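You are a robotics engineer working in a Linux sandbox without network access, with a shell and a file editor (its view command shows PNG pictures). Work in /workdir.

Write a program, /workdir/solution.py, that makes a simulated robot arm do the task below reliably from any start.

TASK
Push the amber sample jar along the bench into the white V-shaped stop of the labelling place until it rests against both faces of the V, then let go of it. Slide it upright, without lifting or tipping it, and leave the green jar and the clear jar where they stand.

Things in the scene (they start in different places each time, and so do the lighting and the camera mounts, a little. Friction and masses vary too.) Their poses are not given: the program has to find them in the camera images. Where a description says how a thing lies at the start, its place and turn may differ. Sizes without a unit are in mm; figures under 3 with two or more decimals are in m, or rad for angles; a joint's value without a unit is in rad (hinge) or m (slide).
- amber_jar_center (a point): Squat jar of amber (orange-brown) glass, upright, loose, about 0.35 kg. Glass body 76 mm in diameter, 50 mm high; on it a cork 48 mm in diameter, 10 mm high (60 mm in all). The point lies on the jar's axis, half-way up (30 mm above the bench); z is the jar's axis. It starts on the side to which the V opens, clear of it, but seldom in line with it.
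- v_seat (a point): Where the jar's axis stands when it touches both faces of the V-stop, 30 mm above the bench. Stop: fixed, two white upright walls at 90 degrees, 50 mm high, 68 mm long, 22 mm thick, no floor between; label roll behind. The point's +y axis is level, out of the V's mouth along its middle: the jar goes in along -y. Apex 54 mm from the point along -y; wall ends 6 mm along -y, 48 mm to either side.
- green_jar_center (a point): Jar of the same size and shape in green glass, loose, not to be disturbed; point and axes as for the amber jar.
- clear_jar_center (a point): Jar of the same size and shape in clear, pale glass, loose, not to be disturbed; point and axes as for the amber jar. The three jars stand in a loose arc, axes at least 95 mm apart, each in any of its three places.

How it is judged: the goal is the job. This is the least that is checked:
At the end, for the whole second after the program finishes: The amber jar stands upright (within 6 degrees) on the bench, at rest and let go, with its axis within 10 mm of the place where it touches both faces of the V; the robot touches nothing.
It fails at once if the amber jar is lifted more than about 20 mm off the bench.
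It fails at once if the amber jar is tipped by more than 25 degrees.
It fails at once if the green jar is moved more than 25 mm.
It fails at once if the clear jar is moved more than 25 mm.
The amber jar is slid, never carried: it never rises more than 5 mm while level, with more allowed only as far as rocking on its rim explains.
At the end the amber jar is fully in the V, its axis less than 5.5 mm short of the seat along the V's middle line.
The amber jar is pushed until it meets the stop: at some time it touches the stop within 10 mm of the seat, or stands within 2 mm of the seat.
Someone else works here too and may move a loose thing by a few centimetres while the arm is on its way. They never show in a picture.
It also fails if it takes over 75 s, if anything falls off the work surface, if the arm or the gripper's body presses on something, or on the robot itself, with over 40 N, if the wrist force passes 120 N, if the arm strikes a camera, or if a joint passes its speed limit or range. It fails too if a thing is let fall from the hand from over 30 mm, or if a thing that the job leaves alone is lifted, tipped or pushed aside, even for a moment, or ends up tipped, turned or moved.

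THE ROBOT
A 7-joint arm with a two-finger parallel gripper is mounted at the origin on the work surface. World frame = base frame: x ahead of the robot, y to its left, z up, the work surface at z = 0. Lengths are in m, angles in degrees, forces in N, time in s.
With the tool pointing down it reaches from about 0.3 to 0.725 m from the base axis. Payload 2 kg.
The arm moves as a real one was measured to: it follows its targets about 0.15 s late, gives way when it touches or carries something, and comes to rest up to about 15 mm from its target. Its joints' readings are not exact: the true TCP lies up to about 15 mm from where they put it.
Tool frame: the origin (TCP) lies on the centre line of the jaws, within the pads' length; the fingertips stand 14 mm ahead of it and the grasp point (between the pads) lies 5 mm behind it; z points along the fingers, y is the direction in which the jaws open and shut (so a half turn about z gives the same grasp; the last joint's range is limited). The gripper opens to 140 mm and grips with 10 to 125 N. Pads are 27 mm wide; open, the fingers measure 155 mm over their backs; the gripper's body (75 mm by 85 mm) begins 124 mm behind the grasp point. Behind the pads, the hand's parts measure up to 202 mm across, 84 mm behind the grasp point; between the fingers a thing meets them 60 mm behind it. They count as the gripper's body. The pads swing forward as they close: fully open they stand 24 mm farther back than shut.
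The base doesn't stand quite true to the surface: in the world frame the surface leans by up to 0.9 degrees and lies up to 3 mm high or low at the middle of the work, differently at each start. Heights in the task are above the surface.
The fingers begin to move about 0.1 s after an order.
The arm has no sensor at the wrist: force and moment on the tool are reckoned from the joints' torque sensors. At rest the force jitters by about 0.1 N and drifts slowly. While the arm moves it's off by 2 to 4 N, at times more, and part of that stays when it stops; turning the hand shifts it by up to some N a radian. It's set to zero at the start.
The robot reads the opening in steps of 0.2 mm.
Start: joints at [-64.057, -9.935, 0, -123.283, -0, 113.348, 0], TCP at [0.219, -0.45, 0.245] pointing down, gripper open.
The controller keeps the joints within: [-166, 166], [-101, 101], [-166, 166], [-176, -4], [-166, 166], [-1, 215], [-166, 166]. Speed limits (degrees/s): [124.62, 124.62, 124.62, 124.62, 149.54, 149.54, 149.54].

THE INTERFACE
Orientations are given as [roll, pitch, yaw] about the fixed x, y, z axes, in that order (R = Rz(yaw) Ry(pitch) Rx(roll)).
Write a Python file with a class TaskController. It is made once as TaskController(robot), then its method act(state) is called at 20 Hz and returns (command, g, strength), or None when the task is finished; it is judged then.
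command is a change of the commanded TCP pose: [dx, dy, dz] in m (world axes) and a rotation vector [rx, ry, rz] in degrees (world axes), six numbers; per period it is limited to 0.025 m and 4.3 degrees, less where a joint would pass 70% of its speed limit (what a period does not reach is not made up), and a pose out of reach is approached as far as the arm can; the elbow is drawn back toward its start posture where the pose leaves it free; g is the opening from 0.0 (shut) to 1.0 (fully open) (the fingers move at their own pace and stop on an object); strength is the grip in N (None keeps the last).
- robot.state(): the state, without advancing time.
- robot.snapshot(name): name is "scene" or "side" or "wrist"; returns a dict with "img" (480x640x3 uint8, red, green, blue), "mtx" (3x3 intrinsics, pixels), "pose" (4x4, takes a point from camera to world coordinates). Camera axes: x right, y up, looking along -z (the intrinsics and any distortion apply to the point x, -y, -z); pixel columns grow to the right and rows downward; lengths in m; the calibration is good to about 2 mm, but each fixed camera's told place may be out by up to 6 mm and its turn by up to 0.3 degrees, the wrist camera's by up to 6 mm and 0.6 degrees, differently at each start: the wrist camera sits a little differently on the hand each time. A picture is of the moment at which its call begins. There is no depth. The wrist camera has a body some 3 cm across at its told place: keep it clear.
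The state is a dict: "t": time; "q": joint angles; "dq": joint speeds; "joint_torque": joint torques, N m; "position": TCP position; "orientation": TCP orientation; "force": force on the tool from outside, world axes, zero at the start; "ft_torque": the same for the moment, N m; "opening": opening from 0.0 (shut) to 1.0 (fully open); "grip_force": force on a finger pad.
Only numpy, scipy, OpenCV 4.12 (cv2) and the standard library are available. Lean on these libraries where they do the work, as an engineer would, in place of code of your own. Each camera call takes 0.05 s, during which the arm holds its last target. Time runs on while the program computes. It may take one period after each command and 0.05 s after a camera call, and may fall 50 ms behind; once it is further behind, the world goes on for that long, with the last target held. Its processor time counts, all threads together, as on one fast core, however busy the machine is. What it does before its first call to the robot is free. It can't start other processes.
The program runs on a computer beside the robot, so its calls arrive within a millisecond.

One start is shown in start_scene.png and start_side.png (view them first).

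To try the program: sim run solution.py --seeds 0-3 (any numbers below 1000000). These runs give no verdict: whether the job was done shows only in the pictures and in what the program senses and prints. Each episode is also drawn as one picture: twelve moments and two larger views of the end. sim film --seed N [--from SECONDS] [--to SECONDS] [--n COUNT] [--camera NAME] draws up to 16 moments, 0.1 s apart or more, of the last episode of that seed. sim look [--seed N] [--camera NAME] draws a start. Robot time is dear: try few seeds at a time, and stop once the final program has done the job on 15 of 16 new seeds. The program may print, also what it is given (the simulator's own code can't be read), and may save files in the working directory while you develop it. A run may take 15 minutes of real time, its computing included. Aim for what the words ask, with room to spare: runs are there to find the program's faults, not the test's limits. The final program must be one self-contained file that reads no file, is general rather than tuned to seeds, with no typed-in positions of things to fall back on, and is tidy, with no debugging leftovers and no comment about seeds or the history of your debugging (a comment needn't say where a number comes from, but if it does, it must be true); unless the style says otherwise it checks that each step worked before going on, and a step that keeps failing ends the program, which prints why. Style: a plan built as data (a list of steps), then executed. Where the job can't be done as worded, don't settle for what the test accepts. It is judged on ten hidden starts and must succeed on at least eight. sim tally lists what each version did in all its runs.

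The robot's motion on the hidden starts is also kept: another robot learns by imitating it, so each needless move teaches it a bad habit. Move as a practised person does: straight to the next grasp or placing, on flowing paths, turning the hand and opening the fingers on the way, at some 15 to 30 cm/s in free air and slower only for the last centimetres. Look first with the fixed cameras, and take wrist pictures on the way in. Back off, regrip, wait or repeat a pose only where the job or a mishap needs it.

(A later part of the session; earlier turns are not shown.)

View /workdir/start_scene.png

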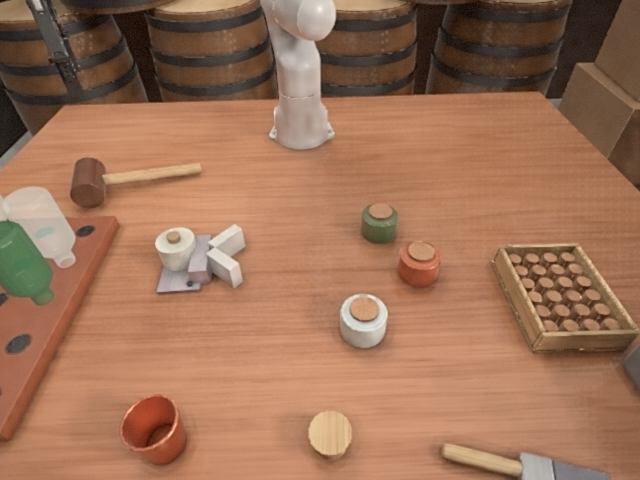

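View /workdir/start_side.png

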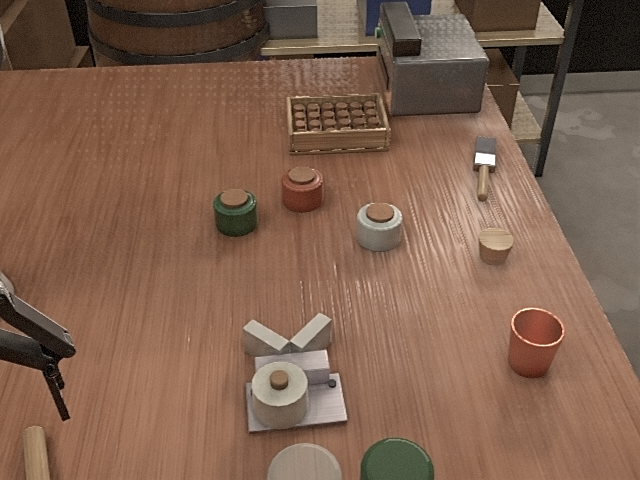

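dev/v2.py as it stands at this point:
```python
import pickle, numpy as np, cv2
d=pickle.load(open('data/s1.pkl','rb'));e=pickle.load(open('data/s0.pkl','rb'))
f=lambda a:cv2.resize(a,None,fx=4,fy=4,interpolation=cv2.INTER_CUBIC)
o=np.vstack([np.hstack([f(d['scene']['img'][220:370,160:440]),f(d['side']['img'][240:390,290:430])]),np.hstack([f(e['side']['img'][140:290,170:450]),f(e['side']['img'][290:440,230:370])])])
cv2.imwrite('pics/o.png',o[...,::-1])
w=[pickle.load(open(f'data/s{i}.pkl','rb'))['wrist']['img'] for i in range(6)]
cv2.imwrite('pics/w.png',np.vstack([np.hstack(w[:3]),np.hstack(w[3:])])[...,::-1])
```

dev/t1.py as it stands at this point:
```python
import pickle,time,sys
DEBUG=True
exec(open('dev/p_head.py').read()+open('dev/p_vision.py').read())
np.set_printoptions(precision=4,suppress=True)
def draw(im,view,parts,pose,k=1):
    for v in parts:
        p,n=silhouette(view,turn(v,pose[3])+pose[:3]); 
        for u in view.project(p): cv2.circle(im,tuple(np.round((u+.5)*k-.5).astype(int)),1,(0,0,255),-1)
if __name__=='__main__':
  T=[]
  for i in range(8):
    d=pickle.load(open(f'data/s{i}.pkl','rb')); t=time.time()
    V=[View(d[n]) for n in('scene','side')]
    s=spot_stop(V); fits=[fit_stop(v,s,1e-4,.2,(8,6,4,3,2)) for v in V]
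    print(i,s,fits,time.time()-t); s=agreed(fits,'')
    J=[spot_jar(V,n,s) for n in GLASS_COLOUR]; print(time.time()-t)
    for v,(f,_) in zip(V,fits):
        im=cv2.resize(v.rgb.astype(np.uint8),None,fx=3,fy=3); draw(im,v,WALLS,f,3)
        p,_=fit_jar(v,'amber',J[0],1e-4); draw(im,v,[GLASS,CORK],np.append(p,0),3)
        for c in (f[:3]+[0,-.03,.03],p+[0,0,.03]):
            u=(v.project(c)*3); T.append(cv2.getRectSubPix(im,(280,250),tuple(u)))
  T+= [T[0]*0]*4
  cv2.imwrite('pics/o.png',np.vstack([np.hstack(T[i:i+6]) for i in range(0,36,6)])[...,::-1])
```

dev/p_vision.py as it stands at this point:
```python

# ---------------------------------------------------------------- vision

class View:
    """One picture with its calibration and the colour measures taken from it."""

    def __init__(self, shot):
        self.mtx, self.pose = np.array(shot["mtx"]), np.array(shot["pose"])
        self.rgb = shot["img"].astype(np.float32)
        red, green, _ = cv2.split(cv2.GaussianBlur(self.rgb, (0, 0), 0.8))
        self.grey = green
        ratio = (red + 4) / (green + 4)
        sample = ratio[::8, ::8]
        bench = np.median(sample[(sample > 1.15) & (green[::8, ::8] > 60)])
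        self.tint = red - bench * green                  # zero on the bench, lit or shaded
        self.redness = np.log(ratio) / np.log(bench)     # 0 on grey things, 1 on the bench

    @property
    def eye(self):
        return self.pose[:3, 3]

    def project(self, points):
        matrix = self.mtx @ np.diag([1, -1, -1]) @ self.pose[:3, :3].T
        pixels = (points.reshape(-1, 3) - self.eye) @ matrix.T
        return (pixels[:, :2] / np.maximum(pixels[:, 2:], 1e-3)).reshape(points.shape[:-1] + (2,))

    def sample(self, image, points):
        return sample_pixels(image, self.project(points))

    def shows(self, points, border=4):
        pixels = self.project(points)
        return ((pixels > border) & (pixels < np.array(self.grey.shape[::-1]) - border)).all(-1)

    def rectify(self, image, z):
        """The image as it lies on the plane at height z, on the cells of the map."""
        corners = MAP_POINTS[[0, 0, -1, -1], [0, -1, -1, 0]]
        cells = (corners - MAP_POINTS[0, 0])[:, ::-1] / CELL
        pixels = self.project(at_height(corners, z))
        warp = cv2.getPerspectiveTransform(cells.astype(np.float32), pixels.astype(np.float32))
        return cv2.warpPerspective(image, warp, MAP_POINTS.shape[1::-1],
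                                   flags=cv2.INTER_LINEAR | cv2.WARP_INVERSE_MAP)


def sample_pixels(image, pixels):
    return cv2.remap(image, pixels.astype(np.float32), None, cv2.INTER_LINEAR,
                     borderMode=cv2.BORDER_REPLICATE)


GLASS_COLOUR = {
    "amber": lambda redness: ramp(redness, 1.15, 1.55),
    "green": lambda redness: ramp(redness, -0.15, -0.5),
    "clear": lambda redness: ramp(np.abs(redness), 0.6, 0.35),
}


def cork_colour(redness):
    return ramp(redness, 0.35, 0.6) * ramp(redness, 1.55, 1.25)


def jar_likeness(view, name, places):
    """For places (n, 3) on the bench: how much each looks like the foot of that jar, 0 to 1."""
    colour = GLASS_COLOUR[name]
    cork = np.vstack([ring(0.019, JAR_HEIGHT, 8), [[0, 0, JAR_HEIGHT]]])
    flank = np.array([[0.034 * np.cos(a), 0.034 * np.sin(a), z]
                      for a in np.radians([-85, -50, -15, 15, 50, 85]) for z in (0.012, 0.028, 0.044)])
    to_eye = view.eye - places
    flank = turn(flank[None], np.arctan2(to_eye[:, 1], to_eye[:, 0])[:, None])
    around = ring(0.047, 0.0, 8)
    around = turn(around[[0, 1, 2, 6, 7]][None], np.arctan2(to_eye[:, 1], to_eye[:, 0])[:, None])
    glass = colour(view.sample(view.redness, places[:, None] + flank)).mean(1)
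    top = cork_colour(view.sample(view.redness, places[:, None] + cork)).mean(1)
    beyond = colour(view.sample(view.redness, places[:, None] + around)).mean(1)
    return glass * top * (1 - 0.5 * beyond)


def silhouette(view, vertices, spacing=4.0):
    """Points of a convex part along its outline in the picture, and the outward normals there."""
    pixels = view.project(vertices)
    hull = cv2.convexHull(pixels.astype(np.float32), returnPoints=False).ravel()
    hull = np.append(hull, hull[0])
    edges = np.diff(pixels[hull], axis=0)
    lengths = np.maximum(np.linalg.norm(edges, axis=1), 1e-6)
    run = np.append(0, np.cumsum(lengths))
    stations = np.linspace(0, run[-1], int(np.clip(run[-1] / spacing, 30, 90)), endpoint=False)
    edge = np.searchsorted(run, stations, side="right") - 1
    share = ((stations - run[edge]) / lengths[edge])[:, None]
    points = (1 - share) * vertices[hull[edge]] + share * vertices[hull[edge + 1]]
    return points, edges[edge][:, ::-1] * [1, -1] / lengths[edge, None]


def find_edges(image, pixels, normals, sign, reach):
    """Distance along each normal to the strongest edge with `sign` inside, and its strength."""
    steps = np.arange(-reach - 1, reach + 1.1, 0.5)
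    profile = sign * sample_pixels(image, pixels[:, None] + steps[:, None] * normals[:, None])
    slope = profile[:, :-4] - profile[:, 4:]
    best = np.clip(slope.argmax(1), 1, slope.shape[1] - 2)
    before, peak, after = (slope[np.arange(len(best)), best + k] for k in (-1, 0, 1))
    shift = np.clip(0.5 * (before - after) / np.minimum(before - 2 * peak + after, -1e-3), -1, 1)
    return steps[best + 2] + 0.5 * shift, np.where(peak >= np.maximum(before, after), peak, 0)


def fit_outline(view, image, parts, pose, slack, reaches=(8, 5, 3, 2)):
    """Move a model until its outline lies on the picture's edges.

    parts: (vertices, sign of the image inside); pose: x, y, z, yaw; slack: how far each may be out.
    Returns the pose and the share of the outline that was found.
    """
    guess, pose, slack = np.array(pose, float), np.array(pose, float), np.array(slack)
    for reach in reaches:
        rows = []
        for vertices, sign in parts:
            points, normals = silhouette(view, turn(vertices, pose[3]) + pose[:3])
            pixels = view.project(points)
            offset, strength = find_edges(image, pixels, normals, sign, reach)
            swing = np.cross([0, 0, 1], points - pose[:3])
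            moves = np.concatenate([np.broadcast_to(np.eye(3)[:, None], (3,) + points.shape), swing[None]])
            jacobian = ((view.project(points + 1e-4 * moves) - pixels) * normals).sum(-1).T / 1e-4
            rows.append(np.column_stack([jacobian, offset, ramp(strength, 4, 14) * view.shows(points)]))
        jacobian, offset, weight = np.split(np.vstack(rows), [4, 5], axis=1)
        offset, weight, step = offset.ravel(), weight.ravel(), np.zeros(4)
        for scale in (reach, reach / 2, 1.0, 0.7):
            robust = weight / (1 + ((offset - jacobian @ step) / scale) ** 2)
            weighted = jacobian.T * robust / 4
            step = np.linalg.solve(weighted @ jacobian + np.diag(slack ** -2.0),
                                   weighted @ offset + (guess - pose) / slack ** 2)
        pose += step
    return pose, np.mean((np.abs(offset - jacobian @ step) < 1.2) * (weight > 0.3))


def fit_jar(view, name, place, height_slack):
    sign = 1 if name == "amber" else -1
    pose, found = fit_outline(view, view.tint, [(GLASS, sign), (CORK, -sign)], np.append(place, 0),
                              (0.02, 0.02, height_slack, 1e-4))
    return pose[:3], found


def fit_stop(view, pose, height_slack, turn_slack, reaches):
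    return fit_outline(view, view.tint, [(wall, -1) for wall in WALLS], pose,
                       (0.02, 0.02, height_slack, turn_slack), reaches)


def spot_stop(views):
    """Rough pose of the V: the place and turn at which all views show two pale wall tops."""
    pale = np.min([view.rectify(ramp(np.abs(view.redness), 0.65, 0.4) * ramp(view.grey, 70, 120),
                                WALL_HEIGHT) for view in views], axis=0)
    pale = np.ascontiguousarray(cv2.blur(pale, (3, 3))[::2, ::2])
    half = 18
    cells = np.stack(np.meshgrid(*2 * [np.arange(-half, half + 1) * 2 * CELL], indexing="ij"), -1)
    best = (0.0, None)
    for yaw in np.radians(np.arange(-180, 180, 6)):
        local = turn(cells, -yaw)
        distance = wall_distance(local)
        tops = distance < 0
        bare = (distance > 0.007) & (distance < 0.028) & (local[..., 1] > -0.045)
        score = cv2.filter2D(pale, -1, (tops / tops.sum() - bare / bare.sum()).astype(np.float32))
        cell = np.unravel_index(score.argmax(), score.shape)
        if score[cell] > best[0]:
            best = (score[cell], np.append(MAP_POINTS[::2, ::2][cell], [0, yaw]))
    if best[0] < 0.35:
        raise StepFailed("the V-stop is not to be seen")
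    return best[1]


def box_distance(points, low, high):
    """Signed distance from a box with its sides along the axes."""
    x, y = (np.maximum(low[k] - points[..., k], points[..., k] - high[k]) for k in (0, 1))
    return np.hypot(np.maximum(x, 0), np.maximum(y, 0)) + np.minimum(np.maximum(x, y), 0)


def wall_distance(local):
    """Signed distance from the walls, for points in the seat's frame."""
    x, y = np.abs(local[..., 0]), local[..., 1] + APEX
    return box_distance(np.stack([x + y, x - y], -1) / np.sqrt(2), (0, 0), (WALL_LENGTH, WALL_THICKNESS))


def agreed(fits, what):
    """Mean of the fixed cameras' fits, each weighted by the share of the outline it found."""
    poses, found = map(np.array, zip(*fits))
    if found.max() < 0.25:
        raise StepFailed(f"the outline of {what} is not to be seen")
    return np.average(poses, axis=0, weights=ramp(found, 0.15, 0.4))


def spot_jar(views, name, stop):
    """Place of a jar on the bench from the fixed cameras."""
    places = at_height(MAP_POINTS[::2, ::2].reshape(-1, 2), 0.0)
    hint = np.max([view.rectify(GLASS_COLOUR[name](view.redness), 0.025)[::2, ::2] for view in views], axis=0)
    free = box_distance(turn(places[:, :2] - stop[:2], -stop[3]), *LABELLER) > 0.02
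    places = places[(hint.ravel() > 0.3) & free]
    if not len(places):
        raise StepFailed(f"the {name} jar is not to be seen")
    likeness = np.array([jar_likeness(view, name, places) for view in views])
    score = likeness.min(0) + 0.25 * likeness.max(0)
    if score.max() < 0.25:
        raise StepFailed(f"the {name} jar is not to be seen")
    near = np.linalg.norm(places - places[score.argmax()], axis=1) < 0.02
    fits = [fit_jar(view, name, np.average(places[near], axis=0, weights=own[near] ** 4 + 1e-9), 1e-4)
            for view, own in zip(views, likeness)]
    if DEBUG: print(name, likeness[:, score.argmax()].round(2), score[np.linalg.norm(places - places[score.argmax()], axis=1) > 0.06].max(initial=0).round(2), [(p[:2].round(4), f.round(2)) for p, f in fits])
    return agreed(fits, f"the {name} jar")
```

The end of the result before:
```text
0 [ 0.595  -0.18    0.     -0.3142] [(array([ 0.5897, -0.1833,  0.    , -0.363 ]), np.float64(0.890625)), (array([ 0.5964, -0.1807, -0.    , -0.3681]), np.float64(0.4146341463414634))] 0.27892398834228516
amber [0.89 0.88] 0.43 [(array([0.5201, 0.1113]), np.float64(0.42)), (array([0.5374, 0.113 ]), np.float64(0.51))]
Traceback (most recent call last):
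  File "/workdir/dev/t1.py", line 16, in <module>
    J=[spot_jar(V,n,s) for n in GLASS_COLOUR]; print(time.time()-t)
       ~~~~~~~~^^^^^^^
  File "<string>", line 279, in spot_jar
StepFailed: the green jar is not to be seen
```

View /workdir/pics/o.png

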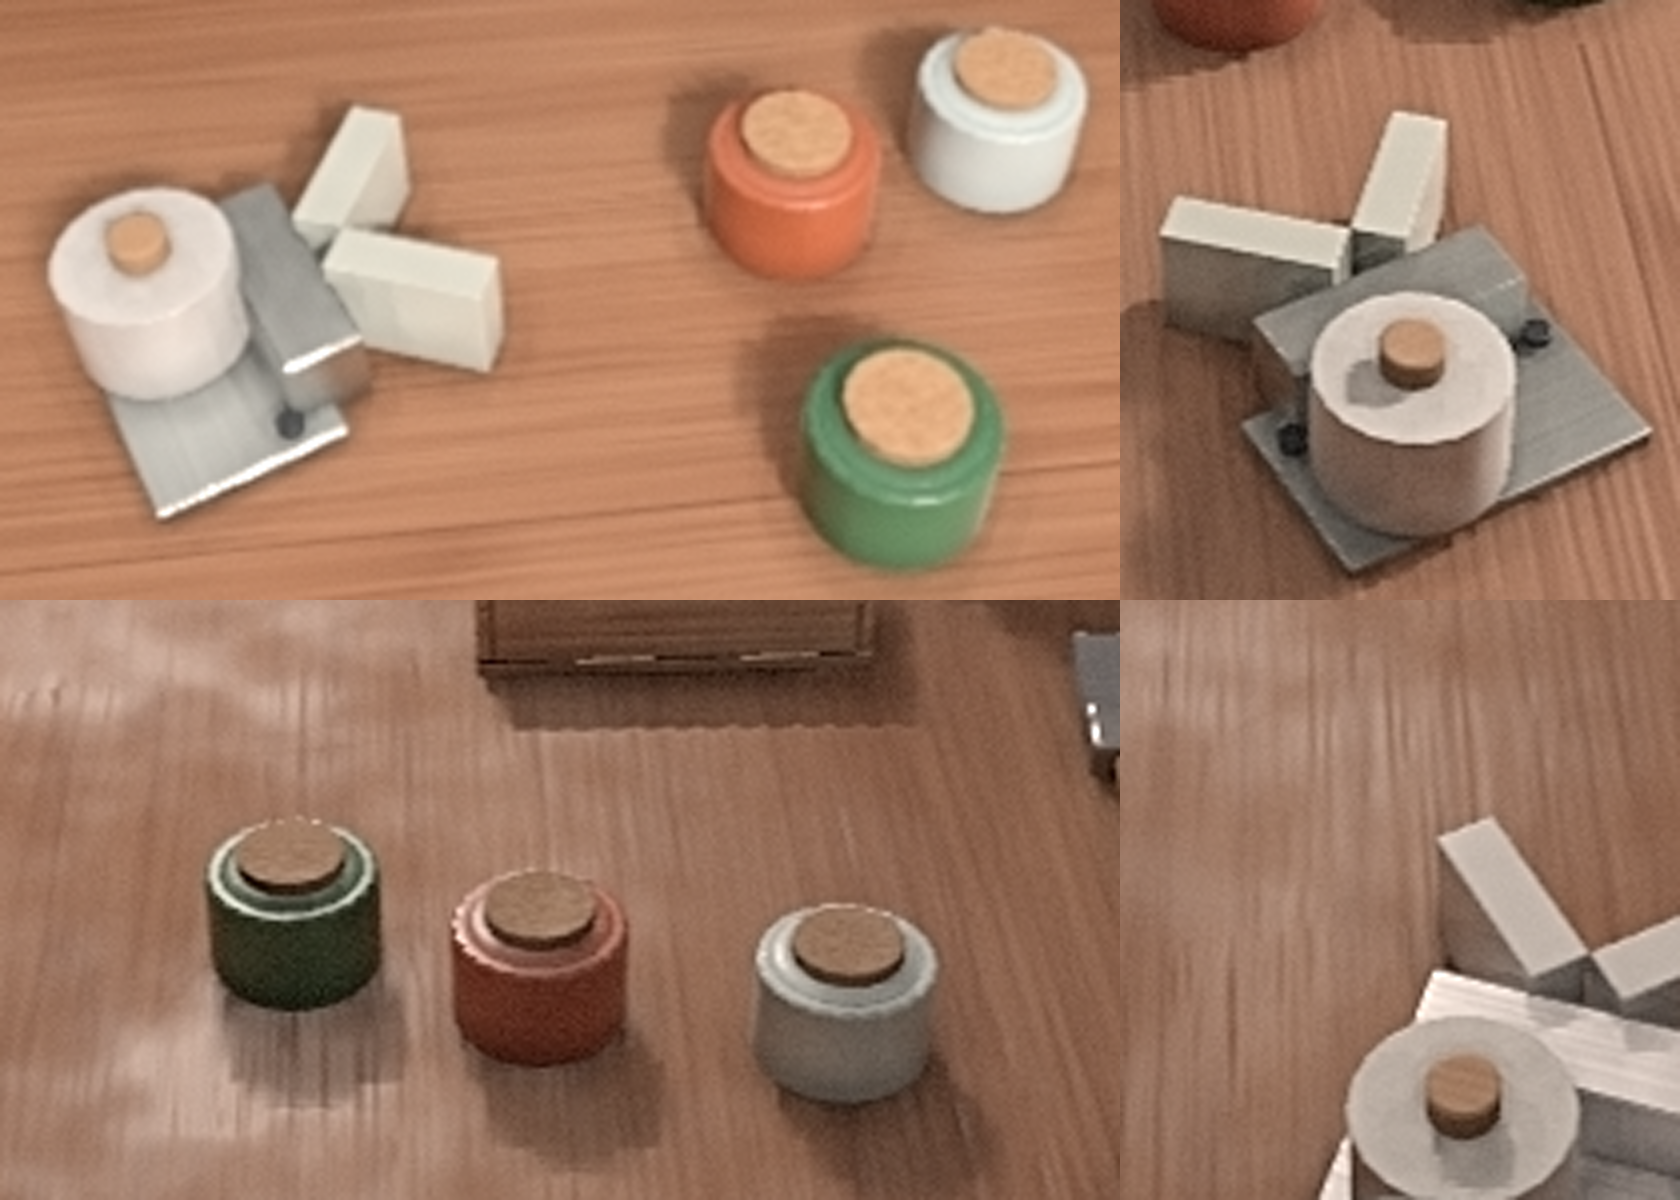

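```bash
cd /workdir; cat > dev/t2.py <<'E'
import sys; sys.path.insert(0,'dev')
from t1 import *
T=[]
for i in range(8):
    d=pickle.load(open(f'data/s{i}.pkl','rb'))
    for n in('scene','side'):
        v=View(d[n]); r=v.redness
        im=cv2.applyColorMap((ramp(r,-1.5,2.5)*255).astype(np.uint8),cv2.COLORMAP_TURBO)
        T.append(im[150:400,60:480] if n=='scene' else im[150:400,120:540])
        print(i,n,np.percentile(r[150:400,180:480],[.2,.6,3,50,99,99.7]).round(2))
bar=cv2.applyColorMap(np.tile(np.linspace(0,255,1680).astype(np.uint8),(30,1)),cv2.COLORMAP_TURBO)
for x in np.arange(-1.5,2.5,.25): cv2.putText(bar,f'|{x}',(int((x+1.5)*420),20),0,.5,(0,0,0))
cv2.imwrite('pics/o.png',np.vstack([np.hstack(T[i:i+4]) for i in range(0,16,4)]+[bar]))
E
python3 dev/t2.py
```

View /workdir/pics/o.png

```text
0 scene [-0.33 -0.04  0.39  0.99  1.45  1.74]
0 side [-0.26 -0.11  0.23  0.94  2.09  2.39]
1 scene [-0.81 -0.73  0.05  0.99  1.51  1.78]
1 side [-0.48 -0.23  0.12  0.99  1.79  2.12]
2 scene [-0.68 -0.43  0.14  0.99  2.12  2.65]
2 side [-0.37 -0.29  0.19  0.96  1.73  2.03]
3 scene [-0.72 -0.46  0.47  0.99  2.74  2.91]
3 side [-0.54 -0.4   0.21  0.9   2.58  2.82]
4 scene [-0.46 -0.22  0.29  0.99  1.51  1.77]
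4 side [-0.09  0.13  0.27  0.9   1.75  2.02]
5 scene [-0.93 -0.66  0.21  0.97  1.66  2.11]
5 side [-0.57 -0.38  0.21  0.96  2.2   2.51]
6 scene [-0.3  -0.08  0.34  0.99  2.46  2.63]
6 side [-0.47 -0.07  0.25  1.03  2.22  2.41]
7 scene [-0.51 -0.18  0.16  0.98  2.02  2.35]
7 side [-0.1   0.    0.13  0.86  2.    2.23]
```

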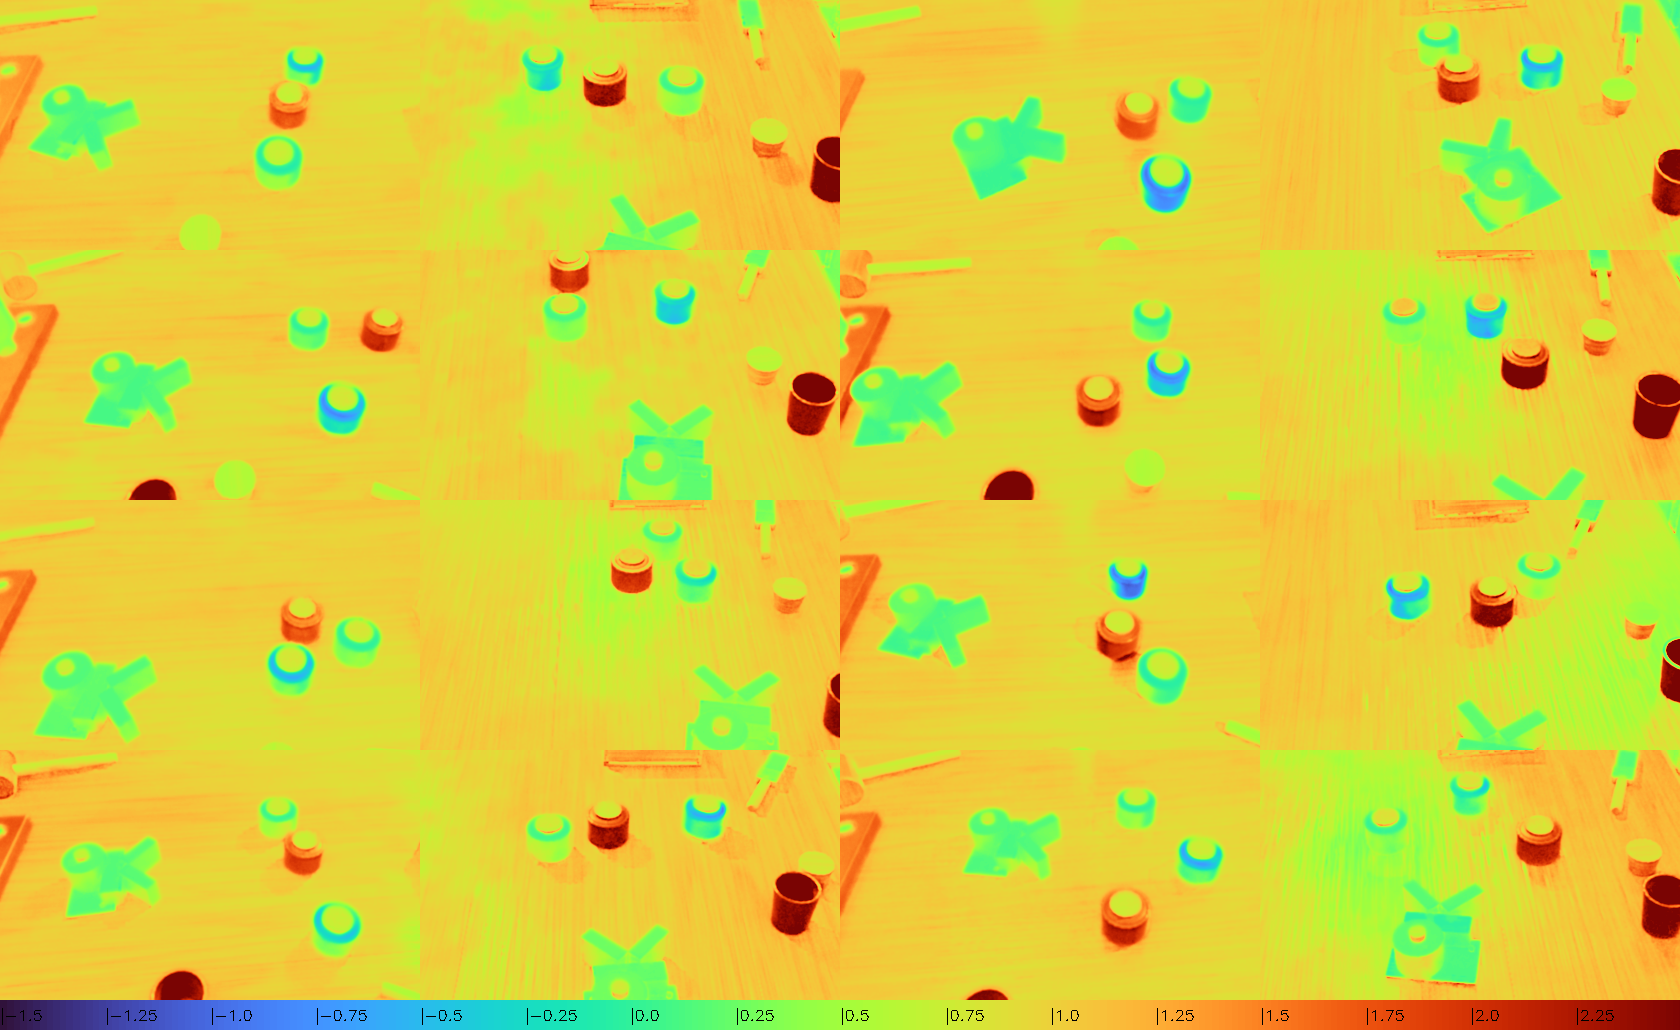

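```bash
cd /workdir; python3 - <<'E'
s=open('dev/p_vision.py').read()
a=s.index('GLASS_COLOUR = {'); b=s.index('def silhouette')
s=s[:a]+'''def glass_colour(redness, amber):
    """How well a colour fits amber glass, or else green or clear glass: 0 to 1."""
    return ramp(redness, 1.1, 1.4) if amber else ramp(redness, 0.65, 0.35)


def jar_likeness(view, amber, places):
    """For places (n, 3) on the bench: how much each looks like the foot of such a jar, 0 to 1."""
    cork = np.vstack([ring(0.019, JAR_HEIGHT, 8), [[0, 0, JAR_HEIGHT]]])
    flank = np.vstack([at_height(0.033 * unit(np.radians([-90, -55, -20, 20, 55, 90])), z) for z in (0.02, 0.045)])
    around = at_height(0.046 * unit(np.radians([-80, -40, 0, 40, 80])), 0.0)
    to_eye = view.eye - places
    facing = np.arctan2(to_eye[:, 1], to_eye[:, 0])[:, None]
    cork, flank, around = (view.sample(view.redness, places[:, None] + turn(part[None], facing))
                           for part in (cork, flank, around))
    corked = (ramp(cork, 0.35, 0.6) * ramp(cork, 1.45, 1.2)).mean(1)
    return corked * glass_colour(flank, amber).mean(1) * (1 - 0.5 * glass_colour(around, amber).mean(1))


'''+s[b:]
s=s.replace('''def fit_jar(view, name, place, height_slack):
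    sign = 1 if name == "amber" else -1''','''def fit_jar(view, amber, place, height_slack):
    sign = 1 if amber else -1''')
a=s.index('def spot_jar')
s=s[:a]+'''def spot_jars(views, amber, count, stop):
    """Places of the `count` likeliest jars of a kind, from the fixed cameras."""
    what = "the amber jar" if amber else "the green or the clear jar"
    cells = MAP_POINTS[::2, ::2]
    free = box_distance(turn(cells - stop[:2], -stop[3]), *LABELLER) > 0.02
    likeness = np.zeros((len(views),) + free.shape, np.float32)
    for view, own in zip(views, likeness):
        hint = free & (view.rectify(glass_colour(view.redness, amber), 0.015)[::2, ::2] > 0.3)
        if hint.any():
            own[hint] = jar_likeness(view, amber, at_height(cells[hint], 0.0))
    loose = ndimage.maximum_filter(likeness, (1, 5, 5))      # the cameras disagree by a centimetre or so
    score = loose.min(0) + 0.25 * loose.max(0)
    places = []
    for _ in range(count):
        if score.max() < 0.25:
            raise StepFailed(f"{what} is not to be seen")
        distance = np.linalg.norm(cells - cells.reshape(-1, 2)[score.argmax()], axis=-1)
        starts = [cells.reshape(-1, 2)[(own - distance * 5 - (distance > 0.025)).argmax()] for own in likeness]
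        fits = [fit_jar(view, amber, np.append(start, 0), 1e-4) for view, start in zip(views, starts)]
        places.append(agreed(fits, what))
        if DEBUG: print(amber, score.max().round(2), score[distance > 0.07].max().round(2), [(p[:2].round(4), float(f.round(2))) for p, f in fits])
        score[distance < 0.07] = 0
    return places

'''
s=s.replace("ramp(np.abs(view.redness), 0.65, 0.4)","ramp(view.redness, 0.65, 0.4)")
open('dev/p_vision.py','w').write(s)
s=open('dev/t1.py').read()
s=s.replace("J=[spot_jar(V,n,s) for n in GLASS_COLOUR]","J=spot_jars(V,True,1,s)+spot_jars(V,False,2,s)").replace("'amber',J","True,J")
open('dev/t1.py','w').write(s)
E
python3 dev/t1.py
```

View /workdir/pics/o.png

```text
0 [ 0.595  -0.18    0.     -0.3142] [(array([ 0.5897, -0.1833,  0.    , -0.363 ]), np.float64(0.890625)), (array([ 0.5964, -0.1807, -0.    , -0.3681]), np.float64(0.4146341463414634))] 0.281019926071167
True 1.14 0.61 [(array([0.5201, 0.1114]), 0.42), (array([0.5374, 0.1131]), 0.51)]
False 1.12 0.96 [(array([0.418 , 0.1565]), 0.44), (array([0.4325, 0.1621]), 0.42)]
False 0.96 0.52 [(array([0.6567, 0.0794]), 0.81), (array([0.6651, 0.0858]), 0.66)]
0.4102928638458252
1 [ 0.57   -0.02    0.      0.3142] [(array([ 0.5693, -0.0153, -0.    ,  0.4219]), np.float64(0.7272727272727273)), (array([ 0.5653, -0.0216, -0.    ,  0.4164]), np.float64(0.5753424657534246))] 0.31485652923583984
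True 1.23 0.38 [(array([0.5651, 0.1291]), 0.51), (array([0.5606, 0.1246]), 0.44)]
False 1.19 1.13 [(array([0.7078, 0.1452]), 0.47), (array([0.7073, 0.1395]), 0.55)]
False 1.13 0.75 [(array([0.5328, 0.2331]), 0.74), (array([0.5325, 0.231 ]), 0.66)]
0.4320812225341797
2 [ 0.635  -0.095   0.     -0.2094] [(array([ 0.6345, -0.0881, -0.    , -0.1783]), np.float64(0.7692307692307693)), (array([ 0.6362, -0.0909, -0.    , -0.1661]), np.float64(0.4473684210526316))] 0.25090575218200684
True 1.11 0.35 [(array([0.4871, 0.2821]), 0.51), (array([0.4942, 0.2712]), 0.33)]
False 1.2 1.1 [(array([0.67  , 0.1709]), 0.57), (array([0.6803, 0.1781]), 0.62)]
False 1.1 0.57 [(array([0.4761, 0.1397]), 0.81), (array([0.4827, 0.1444]), 0.78)]
0.370258092880249
3 [ 0.695  -0.275   0.     -1.5708] [(array([ 0.6929, -0.2687, -0.    , -1.68  ]), np.float64(0.2535211267605634)), (array([ 0.7001, -0.2722,  0.    , -1.517 ]), np.float64(0.23863636363636365))] 0.25362133979797363
True 1.17 0.38 [(array([0.6503, 0.0353]), 0.54), (array([0.6493, 0.029 ]), 0.47)]
False 1.13 0.97 [(array([0.5965, 0.1623]), 0.61), (array([0.5997, 0.1571]), 0.42)]
False 0.97 0.56 [(array([0.4581, 0.1537]), 0.79), (array([0.4588, 0.148 ]), 0.38)]
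0.38909196853637695
4 [ 0.7    -0.115   0.     -0.1047] [(array([ 0.6976, -0.1133, -0.    , -0.1562]), np.float64(0.9305555555555556)), (array([ 0.7014, -0.112 ,  0.    , -0.1625]), np.float64(0.39473684210526316))] 0.25670886039733887
True 1.08 0.29 [(array([0.5409, 0.1492]), 0.49), (array([0.554 , 0.1486]), 0.45)]
False 1.15 1.02 [(array([0.6591, 0.114 ]), 0.45), (array([0.6658, 0.1179]), 0.34)]
False 1.02 0.54 [(array([0.6085, 0.2378]), 0.7), (array([0.615 , 0.2416]), 0.44)]
0.3756535053253174
5 [ 0.59   -0.165   0.     -0.3142] [(array([ 0.5939, -0.1623, -0.    , -0.2904]), np.float64(0.8307692307692308)), (array([ 0.5889, -0.1639, -0.    , -0.3031]), np.float64(0.38271604938271603))] 0.24805402755737305
True 0.98 0.47 [(array([0.6064, 0.0776]), 0.57), (array([0.6045, 0.0831]), 0.51)]
False 1.23 0.82 [(array([0.4632, 0.1107]), 0.55), (array([0.4655, 0.1184]), 0.47)]
False 0.82 0.69 [(array([0.6933, 0.1395]), 0.79), (array([0.6947, 0.148 ]), 0.58)]
0.3713357448577881
6 [ 0.545  -0.11    0.      0.1047] [(array([ 0.5433, -0.1151, -0.    ,  0.0779]), np.float64(0.7580645161290323)), (array([ 0.5466, -0.1088,  0.    ,  0.0613]), np.float64(0.37662337662337664))] 0.23349905014038086
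True 1.07 0.5 [(array([0.5146, 0.1528]), 0.44), (array([0.5289, 0.1695]), 0.41)]
False 0.99 0.93 [(array([0.6992, 0.1725]), 0.37), (array([0.7023, 0.1813]), 0.56)]
False 0.93 0.6 [(array([0.4177, 0.1146]), 0.67), (array([0.4272, 0.1258]), 0.64)]
0.3551902770996094
7 [ 0.505  -0.035   0.     -0.2094] [(array([ 0.5049, -0.0332, -0.    , -0.2109]), np.float64(0.7049180327868853)), (array([ 0.5042, -0.0336,  0.    , -0.1967]), np.float64(0.3835616438356164))] 0.2304387092590332
True 1.04 0.43 [(array([0.6634, 0.0701]), 0.5), (array([0.6733, 0.0848]), 0.38)]
False 1.09 0.81 [(array([0.5636, 0.2172]), 0.46), (array([0.5678, 0.223 ]), 0.4)]
False 0.81 0.46 [(array([0.409, 0.126]), 0.76), (array([0.4133, 0.1306]), 0.37)]
0.36263132095336914
```

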